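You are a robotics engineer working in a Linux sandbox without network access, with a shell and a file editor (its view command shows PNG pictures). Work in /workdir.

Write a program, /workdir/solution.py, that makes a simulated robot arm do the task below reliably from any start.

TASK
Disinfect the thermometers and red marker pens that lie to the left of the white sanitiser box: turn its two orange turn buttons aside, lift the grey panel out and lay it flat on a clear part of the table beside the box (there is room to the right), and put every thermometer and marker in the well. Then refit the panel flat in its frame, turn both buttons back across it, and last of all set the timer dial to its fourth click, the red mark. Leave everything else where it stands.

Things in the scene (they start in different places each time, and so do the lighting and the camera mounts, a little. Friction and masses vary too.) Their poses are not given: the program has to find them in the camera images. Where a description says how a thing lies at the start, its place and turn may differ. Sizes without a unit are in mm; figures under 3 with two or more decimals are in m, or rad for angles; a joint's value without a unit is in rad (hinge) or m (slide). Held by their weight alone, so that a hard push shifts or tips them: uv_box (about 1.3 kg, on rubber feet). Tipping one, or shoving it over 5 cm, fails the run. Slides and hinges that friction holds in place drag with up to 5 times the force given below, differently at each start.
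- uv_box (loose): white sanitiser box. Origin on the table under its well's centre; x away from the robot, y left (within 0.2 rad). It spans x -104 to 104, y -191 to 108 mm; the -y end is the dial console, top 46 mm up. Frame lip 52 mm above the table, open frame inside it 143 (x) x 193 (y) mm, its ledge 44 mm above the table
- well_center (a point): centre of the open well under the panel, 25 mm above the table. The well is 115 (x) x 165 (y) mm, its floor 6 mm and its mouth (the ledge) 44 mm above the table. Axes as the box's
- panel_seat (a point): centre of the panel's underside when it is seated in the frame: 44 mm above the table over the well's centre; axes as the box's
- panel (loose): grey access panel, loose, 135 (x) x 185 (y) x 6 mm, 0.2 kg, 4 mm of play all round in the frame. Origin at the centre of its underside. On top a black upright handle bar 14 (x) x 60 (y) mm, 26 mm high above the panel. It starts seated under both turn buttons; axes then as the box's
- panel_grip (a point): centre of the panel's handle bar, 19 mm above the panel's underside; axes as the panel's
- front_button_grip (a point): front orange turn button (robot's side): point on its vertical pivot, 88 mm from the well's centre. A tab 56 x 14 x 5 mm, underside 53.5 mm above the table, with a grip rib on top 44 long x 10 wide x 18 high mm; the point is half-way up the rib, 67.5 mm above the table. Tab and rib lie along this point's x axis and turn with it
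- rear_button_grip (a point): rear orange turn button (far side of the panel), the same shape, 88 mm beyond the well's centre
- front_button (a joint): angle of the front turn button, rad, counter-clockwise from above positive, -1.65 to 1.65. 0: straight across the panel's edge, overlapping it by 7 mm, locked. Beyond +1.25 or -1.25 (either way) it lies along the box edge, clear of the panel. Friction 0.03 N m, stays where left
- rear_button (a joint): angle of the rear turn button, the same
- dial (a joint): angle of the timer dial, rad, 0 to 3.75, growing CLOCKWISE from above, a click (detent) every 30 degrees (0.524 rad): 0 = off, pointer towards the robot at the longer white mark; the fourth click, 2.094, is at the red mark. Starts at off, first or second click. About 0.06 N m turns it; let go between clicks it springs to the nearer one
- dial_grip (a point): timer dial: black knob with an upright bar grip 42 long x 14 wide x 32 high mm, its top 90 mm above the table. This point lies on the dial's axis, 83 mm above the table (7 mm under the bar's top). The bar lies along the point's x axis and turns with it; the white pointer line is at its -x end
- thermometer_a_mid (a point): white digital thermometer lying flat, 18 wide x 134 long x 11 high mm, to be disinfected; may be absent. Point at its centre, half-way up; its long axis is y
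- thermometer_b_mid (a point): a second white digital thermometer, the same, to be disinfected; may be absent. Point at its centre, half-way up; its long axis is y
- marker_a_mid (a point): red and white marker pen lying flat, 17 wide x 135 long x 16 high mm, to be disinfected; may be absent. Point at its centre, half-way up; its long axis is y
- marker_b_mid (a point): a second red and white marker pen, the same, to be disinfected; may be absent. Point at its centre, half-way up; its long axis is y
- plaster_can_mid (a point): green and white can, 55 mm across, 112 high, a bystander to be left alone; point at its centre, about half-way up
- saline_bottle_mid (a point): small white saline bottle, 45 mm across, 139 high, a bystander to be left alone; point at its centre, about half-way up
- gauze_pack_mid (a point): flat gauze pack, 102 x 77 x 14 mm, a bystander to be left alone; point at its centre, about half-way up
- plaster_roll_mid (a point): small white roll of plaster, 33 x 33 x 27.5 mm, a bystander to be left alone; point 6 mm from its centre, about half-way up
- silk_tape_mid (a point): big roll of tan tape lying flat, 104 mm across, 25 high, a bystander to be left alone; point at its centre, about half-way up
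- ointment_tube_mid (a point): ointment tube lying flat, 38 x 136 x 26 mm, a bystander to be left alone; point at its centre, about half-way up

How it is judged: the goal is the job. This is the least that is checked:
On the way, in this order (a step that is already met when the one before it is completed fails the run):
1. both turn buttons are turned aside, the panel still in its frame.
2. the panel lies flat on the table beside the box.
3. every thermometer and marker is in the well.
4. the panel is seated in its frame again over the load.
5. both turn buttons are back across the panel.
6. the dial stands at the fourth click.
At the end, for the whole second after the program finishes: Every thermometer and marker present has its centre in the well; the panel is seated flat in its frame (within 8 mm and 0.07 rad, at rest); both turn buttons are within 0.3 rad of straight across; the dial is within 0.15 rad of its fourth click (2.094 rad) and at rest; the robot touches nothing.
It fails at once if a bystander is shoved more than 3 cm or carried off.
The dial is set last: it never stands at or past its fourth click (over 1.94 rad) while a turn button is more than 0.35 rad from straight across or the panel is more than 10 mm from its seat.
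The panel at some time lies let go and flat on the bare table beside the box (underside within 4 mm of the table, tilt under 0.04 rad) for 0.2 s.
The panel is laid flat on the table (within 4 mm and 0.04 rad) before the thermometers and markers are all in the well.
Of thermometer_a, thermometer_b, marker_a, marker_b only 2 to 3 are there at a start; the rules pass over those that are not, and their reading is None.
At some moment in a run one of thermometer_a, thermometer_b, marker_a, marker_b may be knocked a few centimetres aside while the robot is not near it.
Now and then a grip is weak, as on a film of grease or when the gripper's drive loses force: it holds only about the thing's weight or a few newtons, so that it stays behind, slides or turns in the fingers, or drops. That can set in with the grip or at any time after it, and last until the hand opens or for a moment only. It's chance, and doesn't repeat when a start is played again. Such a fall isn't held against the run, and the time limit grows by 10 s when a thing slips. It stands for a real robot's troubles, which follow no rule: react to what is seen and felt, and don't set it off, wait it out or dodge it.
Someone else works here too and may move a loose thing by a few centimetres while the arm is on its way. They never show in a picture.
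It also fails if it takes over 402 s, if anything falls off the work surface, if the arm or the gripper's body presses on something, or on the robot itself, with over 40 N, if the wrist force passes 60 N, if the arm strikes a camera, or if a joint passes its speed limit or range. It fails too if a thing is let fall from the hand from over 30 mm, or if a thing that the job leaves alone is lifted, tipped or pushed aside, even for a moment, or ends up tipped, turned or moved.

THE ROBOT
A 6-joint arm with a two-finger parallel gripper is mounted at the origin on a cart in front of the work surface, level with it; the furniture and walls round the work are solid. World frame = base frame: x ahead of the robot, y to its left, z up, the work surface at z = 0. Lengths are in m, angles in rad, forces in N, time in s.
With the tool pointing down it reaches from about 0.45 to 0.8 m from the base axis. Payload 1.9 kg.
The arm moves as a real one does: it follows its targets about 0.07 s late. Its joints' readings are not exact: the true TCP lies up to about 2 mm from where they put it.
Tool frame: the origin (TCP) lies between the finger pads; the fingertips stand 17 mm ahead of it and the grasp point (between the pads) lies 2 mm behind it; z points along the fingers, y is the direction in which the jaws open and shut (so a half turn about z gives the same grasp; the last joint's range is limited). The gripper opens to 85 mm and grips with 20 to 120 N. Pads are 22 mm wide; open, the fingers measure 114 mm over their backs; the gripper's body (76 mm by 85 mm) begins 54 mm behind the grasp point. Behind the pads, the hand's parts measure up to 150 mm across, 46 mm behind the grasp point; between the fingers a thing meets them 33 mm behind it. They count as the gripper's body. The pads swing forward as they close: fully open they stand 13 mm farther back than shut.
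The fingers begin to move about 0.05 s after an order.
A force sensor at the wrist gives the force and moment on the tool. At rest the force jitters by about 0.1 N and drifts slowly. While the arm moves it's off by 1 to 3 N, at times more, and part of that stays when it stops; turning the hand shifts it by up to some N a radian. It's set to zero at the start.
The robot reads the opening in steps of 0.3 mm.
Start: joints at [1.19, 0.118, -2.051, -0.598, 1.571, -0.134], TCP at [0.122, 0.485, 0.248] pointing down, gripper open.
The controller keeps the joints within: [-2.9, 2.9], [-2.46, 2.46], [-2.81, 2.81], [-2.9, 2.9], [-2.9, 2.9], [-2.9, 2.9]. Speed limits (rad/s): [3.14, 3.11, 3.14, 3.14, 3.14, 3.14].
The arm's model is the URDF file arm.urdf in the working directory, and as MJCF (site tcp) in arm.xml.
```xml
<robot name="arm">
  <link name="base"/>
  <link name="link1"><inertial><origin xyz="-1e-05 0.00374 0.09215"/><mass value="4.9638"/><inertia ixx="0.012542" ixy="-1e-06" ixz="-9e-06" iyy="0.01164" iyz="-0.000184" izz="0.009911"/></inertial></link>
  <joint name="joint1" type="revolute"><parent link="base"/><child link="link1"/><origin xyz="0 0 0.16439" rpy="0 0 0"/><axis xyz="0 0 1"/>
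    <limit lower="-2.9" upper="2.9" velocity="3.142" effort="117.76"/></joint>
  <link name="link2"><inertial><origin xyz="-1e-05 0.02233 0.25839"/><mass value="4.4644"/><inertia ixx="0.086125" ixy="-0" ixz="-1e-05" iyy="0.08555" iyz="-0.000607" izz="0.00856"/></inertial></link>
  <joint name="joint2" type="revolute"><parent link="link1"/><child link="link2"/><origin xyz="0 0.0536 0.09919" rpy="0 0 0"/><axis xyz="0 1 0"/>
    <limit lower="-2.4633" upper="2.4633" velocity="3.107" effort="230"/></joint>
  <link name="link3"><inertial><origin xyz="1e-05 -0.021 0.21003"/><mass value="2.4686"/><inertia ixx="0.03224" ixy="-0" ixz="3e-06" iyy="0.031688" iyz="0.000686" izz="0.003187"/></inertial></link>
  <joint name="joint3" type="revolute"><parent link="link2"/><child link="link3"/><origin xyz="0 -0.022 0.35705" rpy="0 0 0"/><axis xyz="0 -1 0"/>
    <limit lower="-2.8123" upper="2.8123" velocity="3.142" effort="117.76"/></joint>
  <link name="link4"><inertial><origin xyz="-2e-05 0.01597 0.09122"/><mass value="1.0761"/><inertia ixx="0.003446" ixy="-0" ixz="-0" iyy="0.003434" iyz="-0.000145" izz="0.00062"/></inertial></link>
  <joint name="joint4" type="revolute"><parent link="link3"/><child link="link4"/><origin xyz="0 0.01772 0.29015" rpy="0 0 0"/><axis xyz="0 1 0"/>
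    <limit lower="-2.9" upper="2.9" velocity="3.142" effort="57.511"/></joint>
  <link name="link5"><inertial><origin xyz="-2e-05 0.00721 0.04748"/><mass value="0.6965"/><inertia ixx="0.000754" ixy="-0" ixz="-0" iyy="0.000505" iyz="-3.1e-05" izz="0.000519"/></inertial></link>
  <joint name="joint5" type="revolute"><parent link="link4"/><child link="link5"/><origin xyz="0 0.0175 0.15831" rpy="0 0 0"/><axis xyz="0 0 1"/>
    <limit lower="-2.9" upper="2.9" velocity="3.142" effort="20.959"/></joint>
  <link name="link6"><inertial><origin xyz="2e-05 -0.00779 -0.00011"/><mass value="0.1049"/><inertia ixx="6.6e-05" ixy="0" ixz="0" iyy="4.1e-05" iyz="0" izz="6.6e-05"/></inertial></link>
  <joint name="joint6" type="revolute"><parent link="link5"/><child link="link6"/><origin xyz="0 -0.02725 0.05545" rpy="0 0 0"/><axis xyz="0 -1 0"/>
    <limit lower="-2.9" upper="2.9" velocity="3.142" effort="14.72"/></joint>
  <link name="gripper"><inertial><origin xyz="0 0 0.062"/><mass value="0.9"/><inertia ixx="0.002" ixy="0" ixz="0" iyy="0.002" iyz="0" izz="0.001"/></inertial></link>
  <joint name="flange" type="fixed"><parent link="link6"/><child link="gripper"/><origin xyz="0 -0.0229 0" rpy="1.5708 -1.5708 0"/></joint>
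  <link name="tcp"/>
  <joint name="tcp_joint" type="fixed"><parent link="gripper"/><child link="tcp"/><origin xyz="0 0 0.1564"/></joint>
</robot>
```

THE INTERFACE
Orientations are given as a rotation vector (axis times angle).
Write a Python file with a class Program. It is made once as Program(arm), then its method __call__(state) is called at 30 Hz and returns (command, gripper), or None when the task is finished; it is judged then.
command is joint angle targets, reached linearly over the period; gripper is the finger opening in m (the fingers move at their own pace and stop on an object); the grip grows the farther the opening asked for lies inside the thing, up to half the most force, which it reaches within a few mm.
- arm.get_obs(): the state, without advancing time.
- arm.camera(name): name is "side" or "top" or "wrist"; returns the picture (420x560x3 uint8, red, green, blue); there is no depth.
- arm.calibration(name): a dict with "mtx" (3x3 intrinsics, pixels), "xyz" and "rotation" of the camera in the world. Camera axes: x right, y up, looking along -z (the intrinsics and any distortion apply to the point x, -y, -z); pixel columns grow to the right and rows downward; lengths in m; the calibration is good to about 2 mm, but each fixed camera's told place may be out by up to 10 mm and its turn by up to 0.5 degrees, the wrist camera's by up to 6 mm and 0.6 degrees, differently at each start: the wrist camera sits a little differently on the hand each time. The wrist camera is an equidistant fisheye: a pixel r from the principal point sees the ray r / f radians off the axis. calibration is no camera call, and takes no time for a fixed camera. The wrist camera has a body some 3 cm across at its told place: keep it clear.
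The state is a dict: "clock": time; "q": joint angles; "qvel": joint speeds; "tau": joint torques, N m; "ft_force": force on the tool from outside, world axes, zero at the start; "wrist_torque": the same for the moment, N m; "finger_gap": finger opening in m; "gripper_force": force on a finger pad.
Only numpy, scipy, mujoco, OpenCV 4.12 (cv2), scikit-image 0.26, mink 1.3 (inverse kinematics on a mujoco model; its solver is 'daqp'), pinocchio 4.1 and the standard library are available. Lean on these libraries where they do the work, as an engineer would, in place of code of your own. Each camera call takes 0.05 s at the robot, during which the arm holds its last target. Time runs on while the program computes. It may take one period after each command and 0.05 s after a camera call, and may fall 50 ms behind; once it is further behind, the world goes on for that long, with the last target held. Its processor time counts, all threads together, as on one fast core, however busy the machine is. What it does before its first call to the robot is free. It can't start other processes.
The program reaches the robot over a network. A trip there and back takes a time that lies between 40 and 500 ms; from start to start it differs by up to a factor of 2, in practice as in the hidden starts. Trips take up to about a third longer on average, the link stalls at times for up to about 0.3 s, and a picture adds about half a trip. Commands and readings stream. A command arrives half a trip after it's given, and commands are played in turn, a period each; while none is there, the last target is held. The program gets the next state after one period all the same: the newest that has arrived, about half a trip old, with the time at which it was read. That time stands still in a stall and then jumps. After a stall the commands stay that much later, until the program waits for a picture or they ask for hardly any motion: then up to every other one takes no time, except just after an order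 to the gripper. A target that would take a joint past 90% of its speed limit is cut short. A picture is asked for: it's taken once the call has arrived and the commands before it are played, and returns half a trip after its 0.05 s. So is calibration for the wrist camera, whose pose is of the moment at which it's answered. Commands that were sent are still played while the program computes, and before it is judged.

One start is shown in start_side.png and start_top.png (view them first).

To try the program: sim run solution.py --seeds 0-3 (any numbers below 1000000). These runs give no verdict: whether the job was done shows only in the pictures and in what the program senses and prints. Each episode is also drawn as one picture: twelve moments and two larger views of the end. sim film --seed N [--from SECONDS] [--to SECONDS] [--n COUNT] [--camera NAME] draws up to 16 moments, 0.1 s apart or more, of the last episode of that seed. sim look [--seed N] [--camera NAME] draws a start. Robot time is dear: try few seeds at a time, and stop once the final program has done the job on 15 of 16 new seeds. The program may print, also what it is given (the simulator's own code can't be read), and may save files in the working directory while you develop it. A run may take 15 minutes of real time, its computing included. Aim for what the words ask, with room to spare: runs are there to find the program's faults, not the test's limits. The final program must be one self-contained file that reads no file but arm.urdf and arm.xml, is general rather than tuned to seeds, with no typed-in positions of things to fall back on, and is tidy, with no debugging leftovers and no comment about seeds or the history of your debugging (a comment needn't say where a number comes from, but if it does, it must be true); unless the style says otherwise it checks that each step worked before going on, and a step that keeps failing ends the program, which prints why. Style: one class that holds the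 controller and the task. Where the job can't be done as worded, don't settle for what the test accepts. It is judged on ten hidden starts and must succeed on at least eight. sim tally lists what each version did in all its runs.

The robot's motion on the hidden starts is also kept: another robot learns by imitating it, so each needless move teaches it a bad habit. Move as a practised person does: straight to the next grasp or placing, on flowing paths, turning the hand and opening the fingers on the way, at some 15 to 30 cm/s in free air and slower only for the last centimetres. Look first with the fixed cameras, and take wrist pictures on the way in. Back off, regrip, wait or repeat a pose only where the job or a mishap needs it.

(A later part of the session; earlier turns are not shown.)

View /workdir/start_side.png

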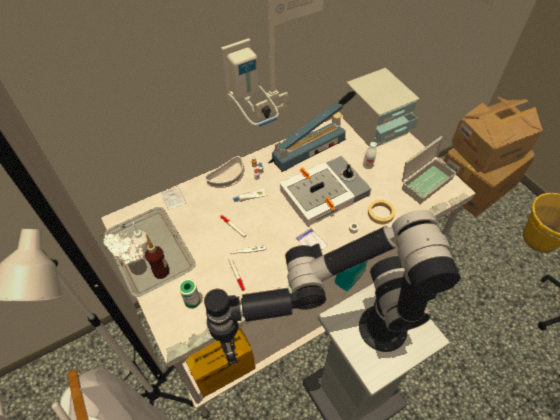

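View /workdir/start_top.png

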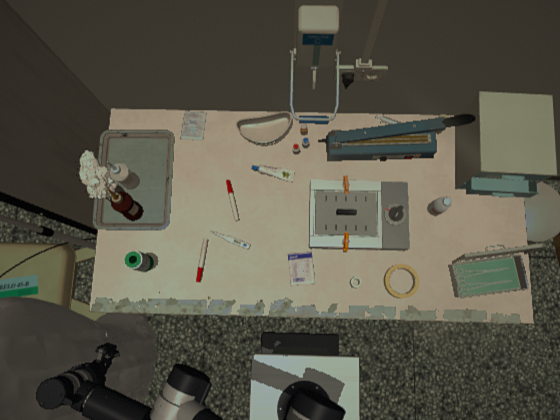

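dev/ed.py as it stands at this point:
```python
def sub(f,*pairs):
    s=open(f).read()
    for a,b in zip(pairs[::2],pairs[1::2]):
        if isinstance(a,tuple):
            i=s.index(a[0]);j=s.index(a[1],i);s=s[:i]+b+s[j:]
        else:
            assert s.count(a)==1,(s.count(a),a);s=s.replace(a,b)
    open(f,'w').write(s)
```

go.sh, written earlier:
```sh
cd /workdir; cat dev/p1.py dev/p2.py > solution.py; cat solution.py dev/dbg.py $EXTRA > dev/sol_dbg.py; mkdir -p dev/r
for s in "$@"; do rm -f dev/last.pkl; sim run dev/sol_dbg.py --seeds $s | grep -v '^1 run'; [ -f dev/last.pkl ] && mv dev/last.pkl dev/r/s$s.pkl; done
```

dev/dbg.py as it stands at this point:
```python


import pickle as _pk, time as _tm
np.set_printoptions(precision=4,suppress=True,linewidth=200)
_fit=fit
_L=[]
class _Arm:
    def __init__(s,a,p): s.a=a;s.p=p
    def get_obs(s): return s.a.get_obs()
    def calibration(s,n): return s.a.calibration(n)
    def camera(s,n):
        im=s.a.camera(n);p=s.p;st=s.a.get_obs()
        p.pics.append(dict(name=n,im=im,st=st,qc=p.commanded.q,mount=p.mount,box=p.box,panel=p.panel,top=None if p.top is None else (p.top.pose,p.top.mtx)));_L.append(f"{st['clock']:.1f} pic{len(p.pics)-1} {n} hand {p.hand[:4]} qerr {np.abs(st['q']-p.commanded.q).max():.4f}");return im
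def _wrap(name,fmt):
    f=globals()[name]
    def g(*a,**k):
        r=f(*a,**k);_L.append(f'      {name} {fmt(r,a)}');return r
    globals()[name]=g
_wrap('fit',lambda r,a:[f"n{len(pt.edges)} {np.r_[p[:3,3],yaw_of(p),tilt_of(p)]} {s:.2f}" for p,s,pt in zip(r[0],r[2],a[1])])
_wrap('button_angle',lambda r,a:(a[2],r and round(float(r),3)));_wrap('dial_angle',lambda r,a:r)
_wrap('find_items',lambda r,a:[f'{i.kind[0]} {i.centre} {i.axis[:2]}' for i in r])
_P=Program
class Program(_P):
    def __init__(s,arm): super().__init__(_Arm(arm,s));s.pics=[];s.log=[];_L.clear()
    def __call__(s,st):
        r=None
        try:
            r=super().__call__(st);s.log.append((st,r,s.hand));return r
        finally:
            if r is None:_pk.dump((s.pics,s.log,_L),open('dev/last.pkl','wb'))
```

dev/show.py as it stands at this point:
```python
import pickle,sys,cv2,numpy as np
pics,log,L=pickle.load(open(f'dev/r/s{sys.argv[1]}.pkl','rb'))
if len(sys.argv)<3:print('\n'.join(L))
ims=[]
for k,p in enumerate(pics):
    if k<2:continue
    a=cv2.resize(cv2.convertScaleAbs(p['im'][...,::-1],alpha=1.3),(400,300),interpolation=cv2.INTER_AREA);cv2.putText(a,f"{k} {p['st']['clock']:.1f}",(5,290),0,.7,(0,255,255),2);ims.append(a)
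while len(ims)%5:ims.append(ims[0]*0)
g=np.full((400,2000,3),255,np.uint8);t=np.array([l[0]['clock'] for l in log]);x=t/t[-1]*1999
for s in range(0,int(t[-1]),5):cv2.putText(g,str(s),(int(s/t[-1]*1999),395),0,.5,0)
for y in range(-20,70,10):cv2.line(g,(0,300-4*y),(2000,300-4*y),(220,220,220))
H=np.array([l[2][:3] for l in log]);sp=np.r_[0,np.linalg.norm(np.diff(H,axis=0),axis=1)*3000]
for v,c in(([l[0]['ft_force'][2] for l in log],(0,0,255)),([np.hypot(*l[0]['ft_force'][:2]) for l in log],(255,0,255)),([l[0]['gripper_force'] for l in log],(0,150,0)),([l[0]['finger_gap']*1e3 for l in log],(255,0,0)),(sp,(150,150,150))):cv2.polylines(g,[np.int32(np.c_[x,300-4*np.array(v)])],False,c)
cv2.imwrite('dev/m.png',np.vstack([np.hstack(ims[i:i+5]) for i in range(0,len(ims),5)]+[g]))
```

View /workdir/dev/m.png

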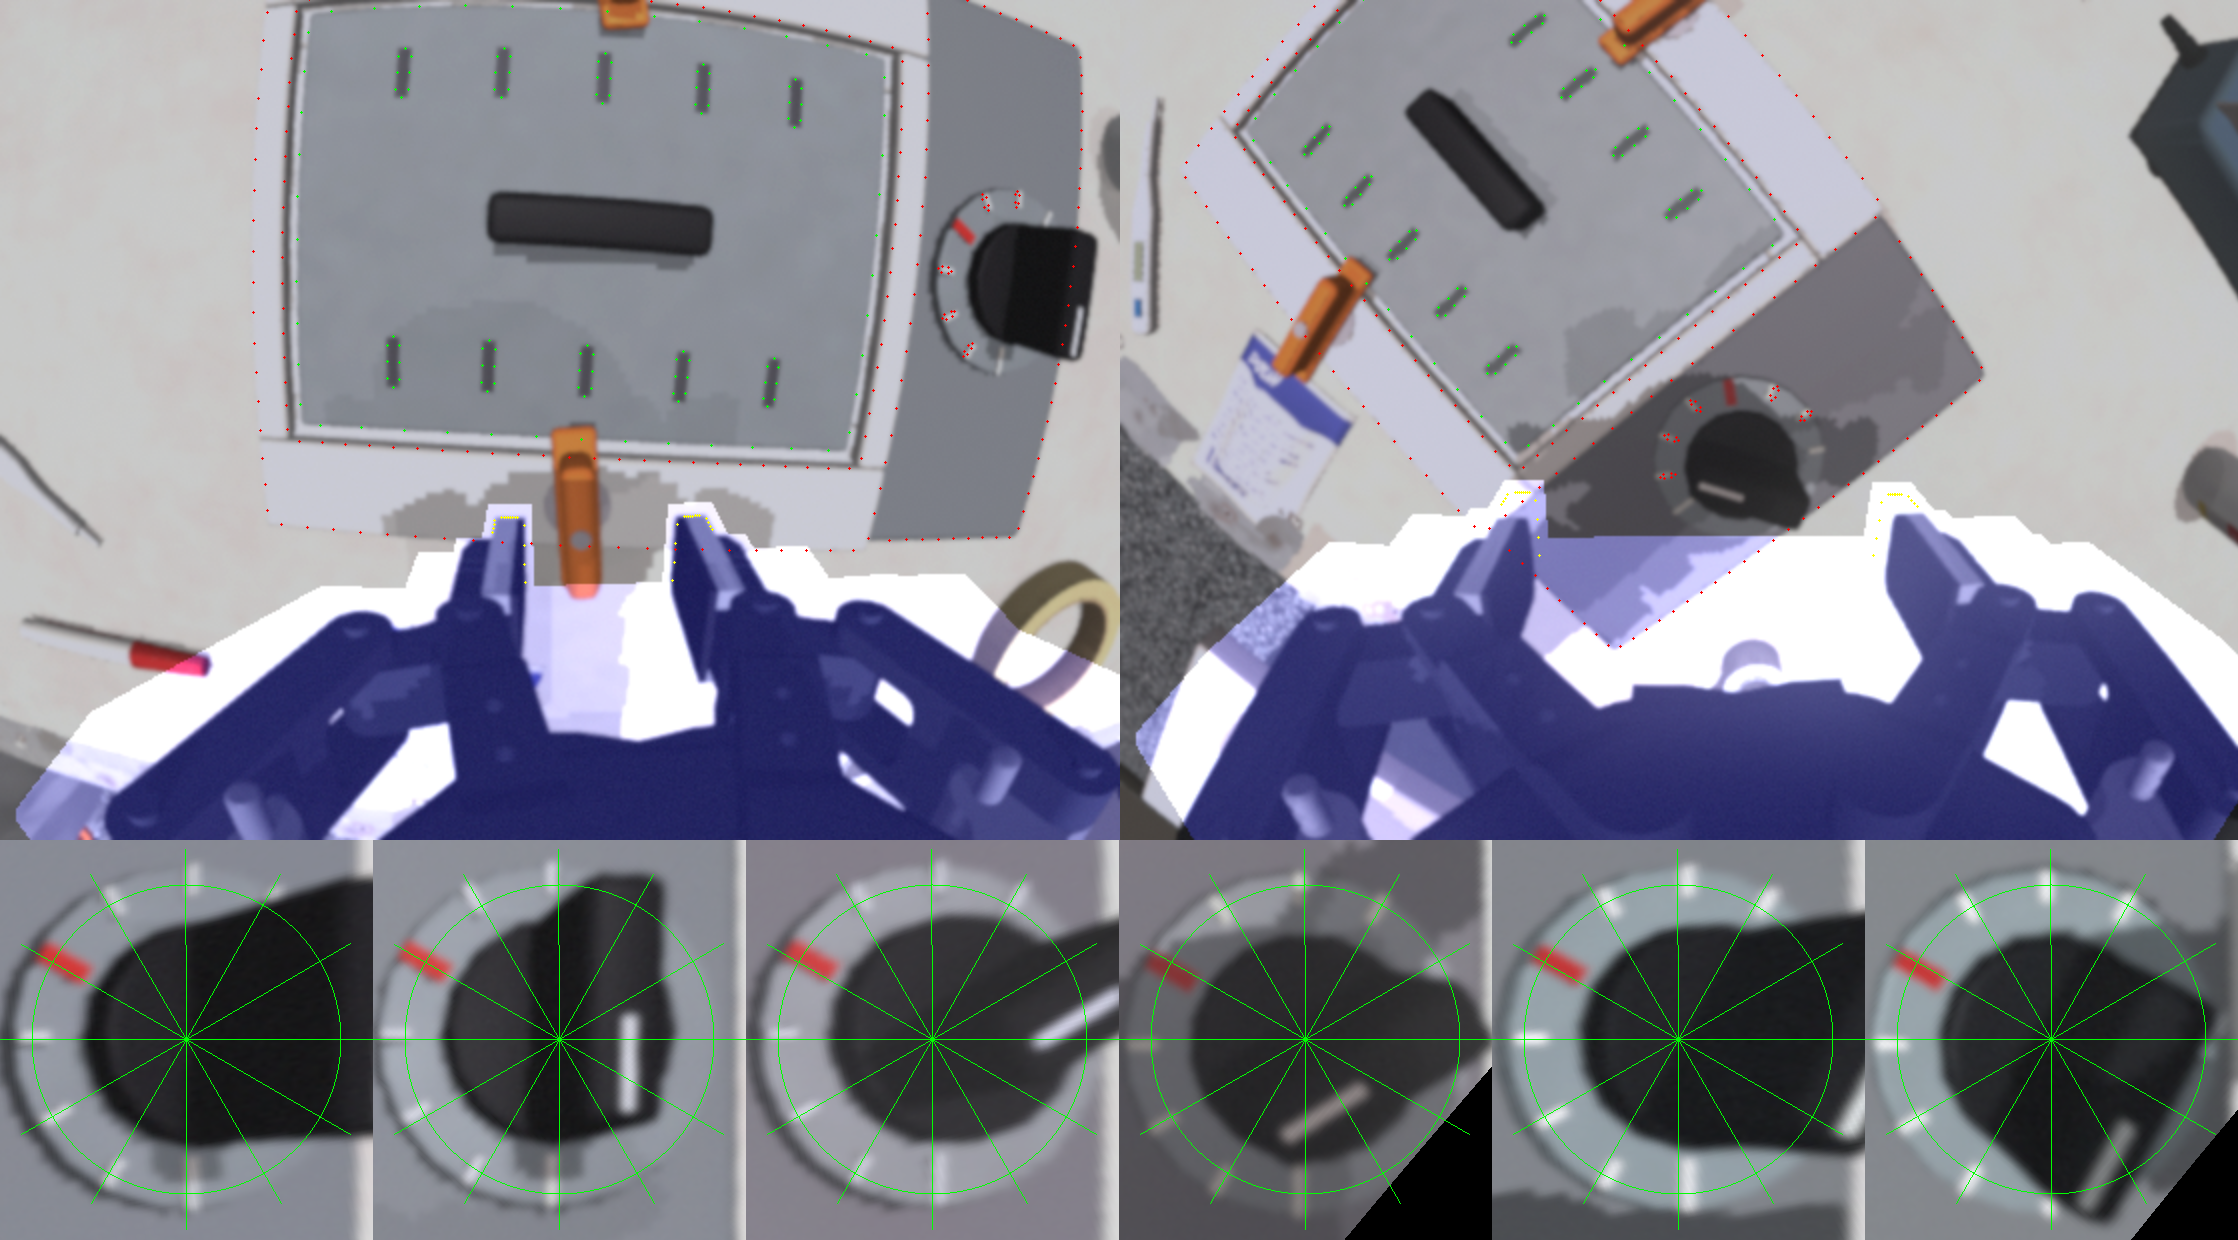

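```bash
cd /workdir; f=$(sim film --seed 0 --from 39 --to 69.4 --n 16 --camera wrist | grep -o '/workdir.*png'); cp $f dev/f.png
```

View /workdir/pics/film_14_0.png

View /workdir/dev/f.png

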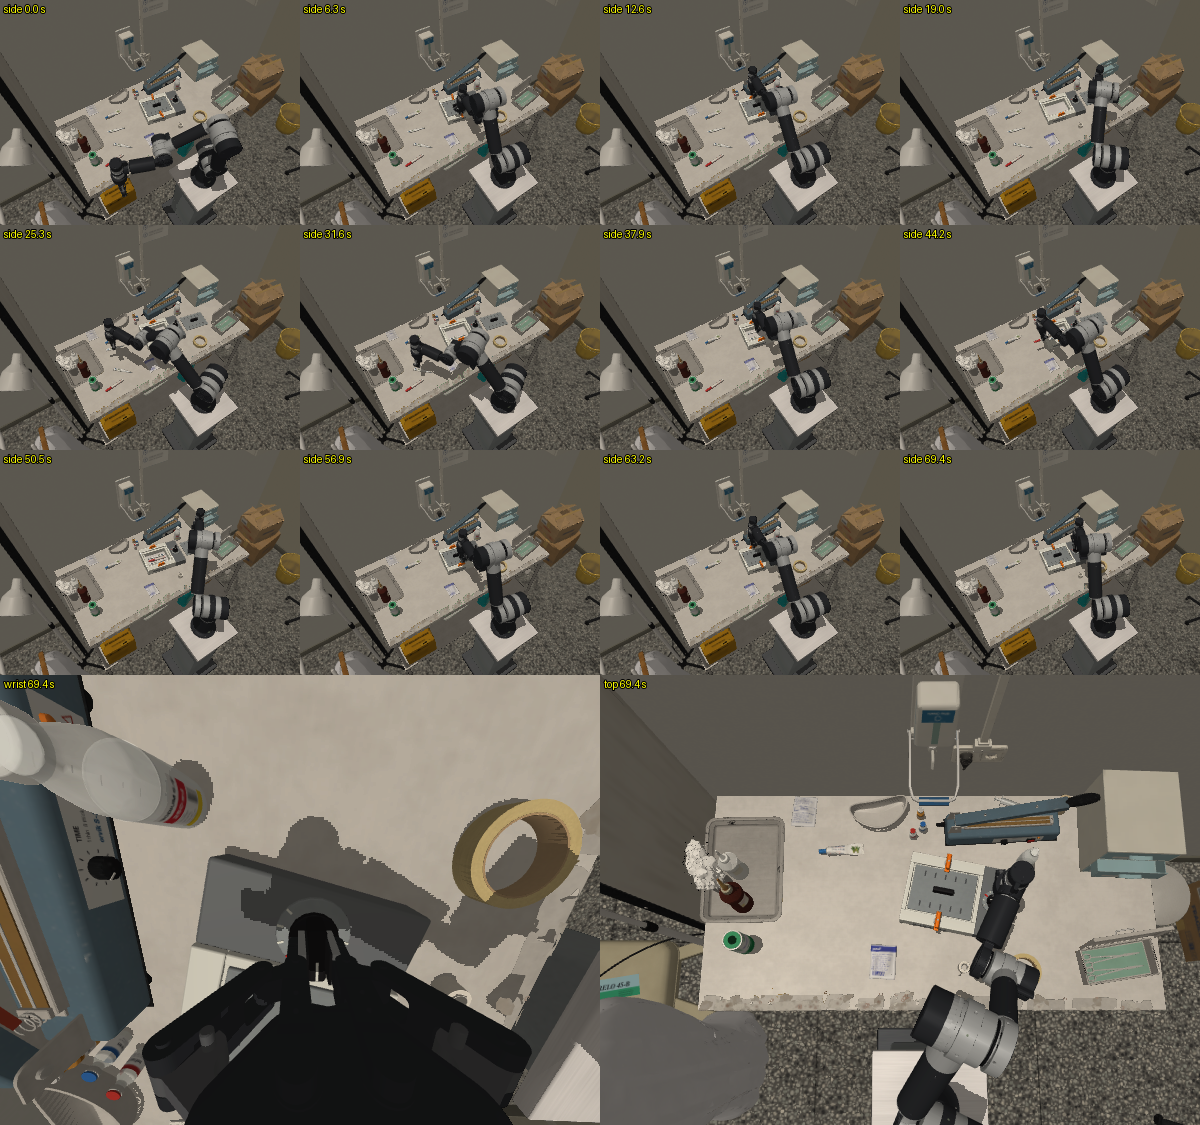

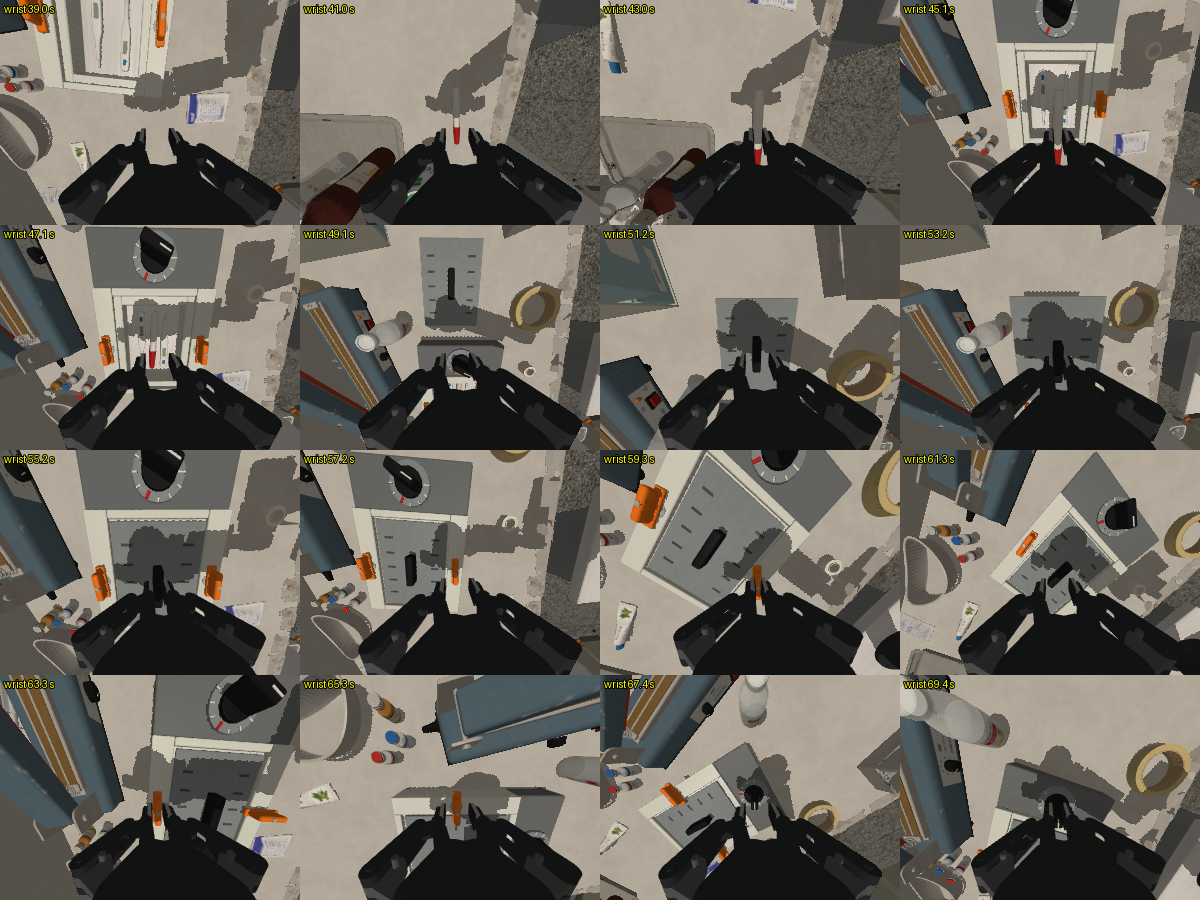

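```bash
cd /workdir; cat > dev/e.py <<'E'
from ed import sub
sub('dev/dbg.py',"_L.clear()\n","_L.clear();s.f=open('dev/last.pkl','wb');s.n=0\n","            if r is None:_pk.dump((s.pics,s.log,_L),open('dev/last.pkl','wb'))","            _pk.dump((s.pics[s.n:],s.log,_L),s.f);s.f.flush();s.n=len(s.pics);s.log=[];_L.clear()")
sub('dev/show.py',"pics,log,L=pickle.load(open(f'dev/r/s{sys.argv[1]}.pkl','rb'))","from ld import load\npics,log,L=load(sys.argv[1])")
E
cat > dev/ld.py <<'E'
import pickle
def load(s):
    f=open(f'dev/r/s{s}.pkl','rb');o=[],[],[]
    while True:
        try:d=pickle.load(f)
        except Exception:return o
        for a,b in zip(o,d):a+=b
E
PYTHONPATH=dev python3 dev/e.py; bash dev/go.sh 0; python3 dev/show.py 0
```

View /workdir/dev/m.png

```text
seed 0: stopped at 69.24 s: the force at the wrist passed 60 N (69.24 s, 0.47 s of it while the program computed)
  peaks (forces smoothed over 0.04 s; joint_speed as a share of its limit): {'wrist_N': 61.13, 'joint_speed': 0.52}; upsets: ['thermometer_a knocked at 51.0 s']
seed 0 drawn, picture: /workdir/pics/film_15_0.png
0.2 pic0 top hand [0.122  0.4846 0.2478 1.324 ] qerr 0.0000
0.6 pic1 side hand [0.122  0.4846 0.2478 1.324 ] qerr 0.0000
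      fit ['n220 [ 0.6005 -0.0409  0.0007 -0.1985  0.0005] 0.90']
      fit ['n202 [ 0.5776 -0.0243 -0.0003 -0.192   0.0008] 0.93']
      button_angle ('front', 0.17)
      button_angle ('rear', -0.173)
      find_items ['t [0.6067 0.3021 0.0055] [0.2588 0.9659]', 't [0.4686 0.3265 0.0055] [0.7071 0.7071]', 'm [0.3977 0.427  0.008 ] [-0.0568  0.9984]']
4.3 pic2 wrist hand [ 0.527  -0.0261  0.16   -0.0284] qerr 0.0016
      fit ['n32 [ 0.5267 -0.026   0.1606 -0.0281  0.0014] 1.00', 'n208 [ 0.5986 -0.0392  0.044  -0.1971  0.    ] 0.96', 'n244 [ 0.598  -0.0399  0.     -0.1979  0.0006] 0.90']
      fit ['n244 [ 0.5979 -0.0399  0.0001 -0.1979  0.0005] 0.90']
      button_angle ('front', 0.144)
      button_angle ('rear', -0.162)
9.4 pic3 wrist hand [ 0.6842 -0.0572  0.125  -0.3598] qerr 0.0024
      fit ['n220 [ 0.5978 -0.0399 -0.0002 -0.1924  0.0003] 0.81']
      button_angle ('front', None)
      button_angle ('rear', -0.192)
13.7 pic4 wrist hand [ 0.5986 -0.0392  0.139  -1.7679] qerr 0.0011
      fit ['n209 [ 0.5987 -0.0383  0.0445 -0.1943  0.0001] 0.86']
      fit ['n209 [ 0.5986 -0.0383  0.0464 -0.1907  0.0424] 0.84']
      fit ['n244 [ 0.598  -0.0391 -0.0003 -0.1968  0.0059] 0.82']
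      button_angle ('front', -1.514)
      button_angle ('rear', -1.482)
17.4 pic5 wrist hand [ 0.5576 -0.3623  0.067  -1.7693] qerr 0.0017
      fit ['n209 [ 0.5564 -0.3637  0.0368 -0.1985  0.0356] 0.73']
19.0 pic6 wrist hand [ 0.5576 -0.3624  0.031  -1.771 ] qerr 0.0004
      fit ['n209 [ 0.5574 -0.3623 -0.0001 -0.1986  0.0007] 0.79']
      fit ['n209 [ 0.5573 -0.3624  0.0001 -0.1969  0.005 ] 0.80']
22.8 pic7 wrist hand [ 0.6067  0.3127  0.095  -1.8326] qerr 0.0010
      find_items ['t [0.4627 0.3258 0.0055] [0.6947 0.7193]', 't [0.5986 0.3029 0.0055] [0.2756 0.9613]', 'm [0.3984 0.4293 0.008 ] [-0.2225  0.9749]']
26.7 pic8 wrist hand [ 0.6048 -0.0048  0.125  -1.7676] qerr 0.0024
      fit ['n244 [ 0.5971 -0.0399 -0.0013 -0.1967  0.0005] 0.92']
      find_items []
31.4 pic9 wrist hand [0.4732 0.3345 0.095  0.7854] qerr 0.0017
      find_items ['t [0.4629 0.3273 0.0055] [0.7071 0.7071]', 'm [0.3932 0.4267 0.008 ] [-0.0927  0.9957]']
36.1 pic10 wrist hand [ 0.6039 -0.0056  0.125  -1.7675] qerr 0.0030
      fit ['n244 [ 0.5969 -0.0404 -0.0017 -0.1987  0.0006] 0.92']
      find_items []
40.6 pic11 wrist hand [ 0.3951  0.4279  0.095  -1.5139] qerr 0.0018
      find_items ['m [0.3918 0.4275 0.008 ] [-0.0727  0.9974]']
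45.0 pic12 wrist hand [ 0.6039 -0.0061  0.125  -1.7695] qerr 0.0020
      fit ['n244 [ 0.5973 -0.0399 -0.0011 -0.1974  0.0004] 0.92']
      find_items ['t [ 0.6224 -0.0472  0.0115] [-0.1908 -0.9816]']
47.9 pic13 wrist hand [ 0.5973 -0.0399  0.15   -1.7682] qerr 0.0012
      fit ['n244 [ 0.5977 -0.0397 -0.0003 -0.1977  0.0056] 0.82']
      find_items ['t [ 0.6226 -0.0473  0.0115] [-0.1908 -0.9816]', 't [ 0.5714 -0.0342  0.0115] [0.2079 0.9781]', 'm [ 0.599  -0.0426  0.014 ] [0.1284 0.9917]']
50.1 pic14 wrist hand [ 0.5574 -0.3623  0.095  -1.7694] qerr 0.0011
      fit ['n209 [ 0.5572 -0.3621 -0.0001 -0.1978  0.0014] 0.92']
      fit ['n209 [ 0.5573 -0.3621 -0.0001 -0.1982  0.0058] 0.91']
50.4 pic15 top hand [ 0.5574 -0.3623  0.095  -1.7694] qerr 0.0011
      find_items ['t [ 0.6253 -0.0481  0.0055] [-0.1908 -0.9816]', 't [ 0.5744 -0.0344  0.0055] [0.2079 0.9781]', 'm [ 0.5945 -0.0439  0.008 ] [0.2791 0.9603]']
54.2 pic16 wrist hand [ 0.5977 -0.0397  0.111  -1.7685] qerr 0.0017
      fit ['n209 [ 0.598  -0.0408  0.0843 -0.1949  0.0034] 0.68']
      fit ['n226 [ 0.5976 -0.0401 -0.0008 -0.1973  0.0004] 0.73']
57.0 pic17 wrist hand [ 0.5113 -0.0228  0.125  -1.7115] qerr 0.0009
      fit ['n220 [ 0.5978 -0.0404 -0.0003 -0.197   0.0005] 0.73']
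      fit ['n209 [ 0.5972 -0.0401  0.0445 -0.1962  0.0003] 0.74']
      fit ['n209 [ 0.5972 -0.0401  0.0445 -0.1955  0.004 ] 0.73']
      fit ['n220 [ 0.5978 -0.0404 -0.0003 -0.1969  0.0005] 0.73']
      button_angle ('front', -1.496)
      button_angle ('rear', -1.461)
62.0 pic18 wrist hand [ 0.6841 -0.0576  0.125  -1.6578] qerr 0.0021
      fit ['n211 [ 0.5978 -0.0402 -0.0004 -0.1982  0.0068] 0.73']
      button_angle ('front', 0.013)
      button_angle ('rear', -1.502)
66.7 pic19 wrist hand [ 0.5677 -0.1902  0.14   -0.7218] qerr 0.0011
      fit ['n202 [ 0.5974 -0.0417  0.0011 -0.191   0.0007] 0.69']
      fit ['n26 [ 0.5682 -0.1875 -0.     -0.7145  0.    ] 0.96']
      dial_angle 0.5234731415562042
67.1 pic20 top hand [ 0.5677 -0.1902  0.14   -0.7218] qerr 0.0002
      button_angle ('front', -0.003)
      button_angle ('rear', -0.015)
```

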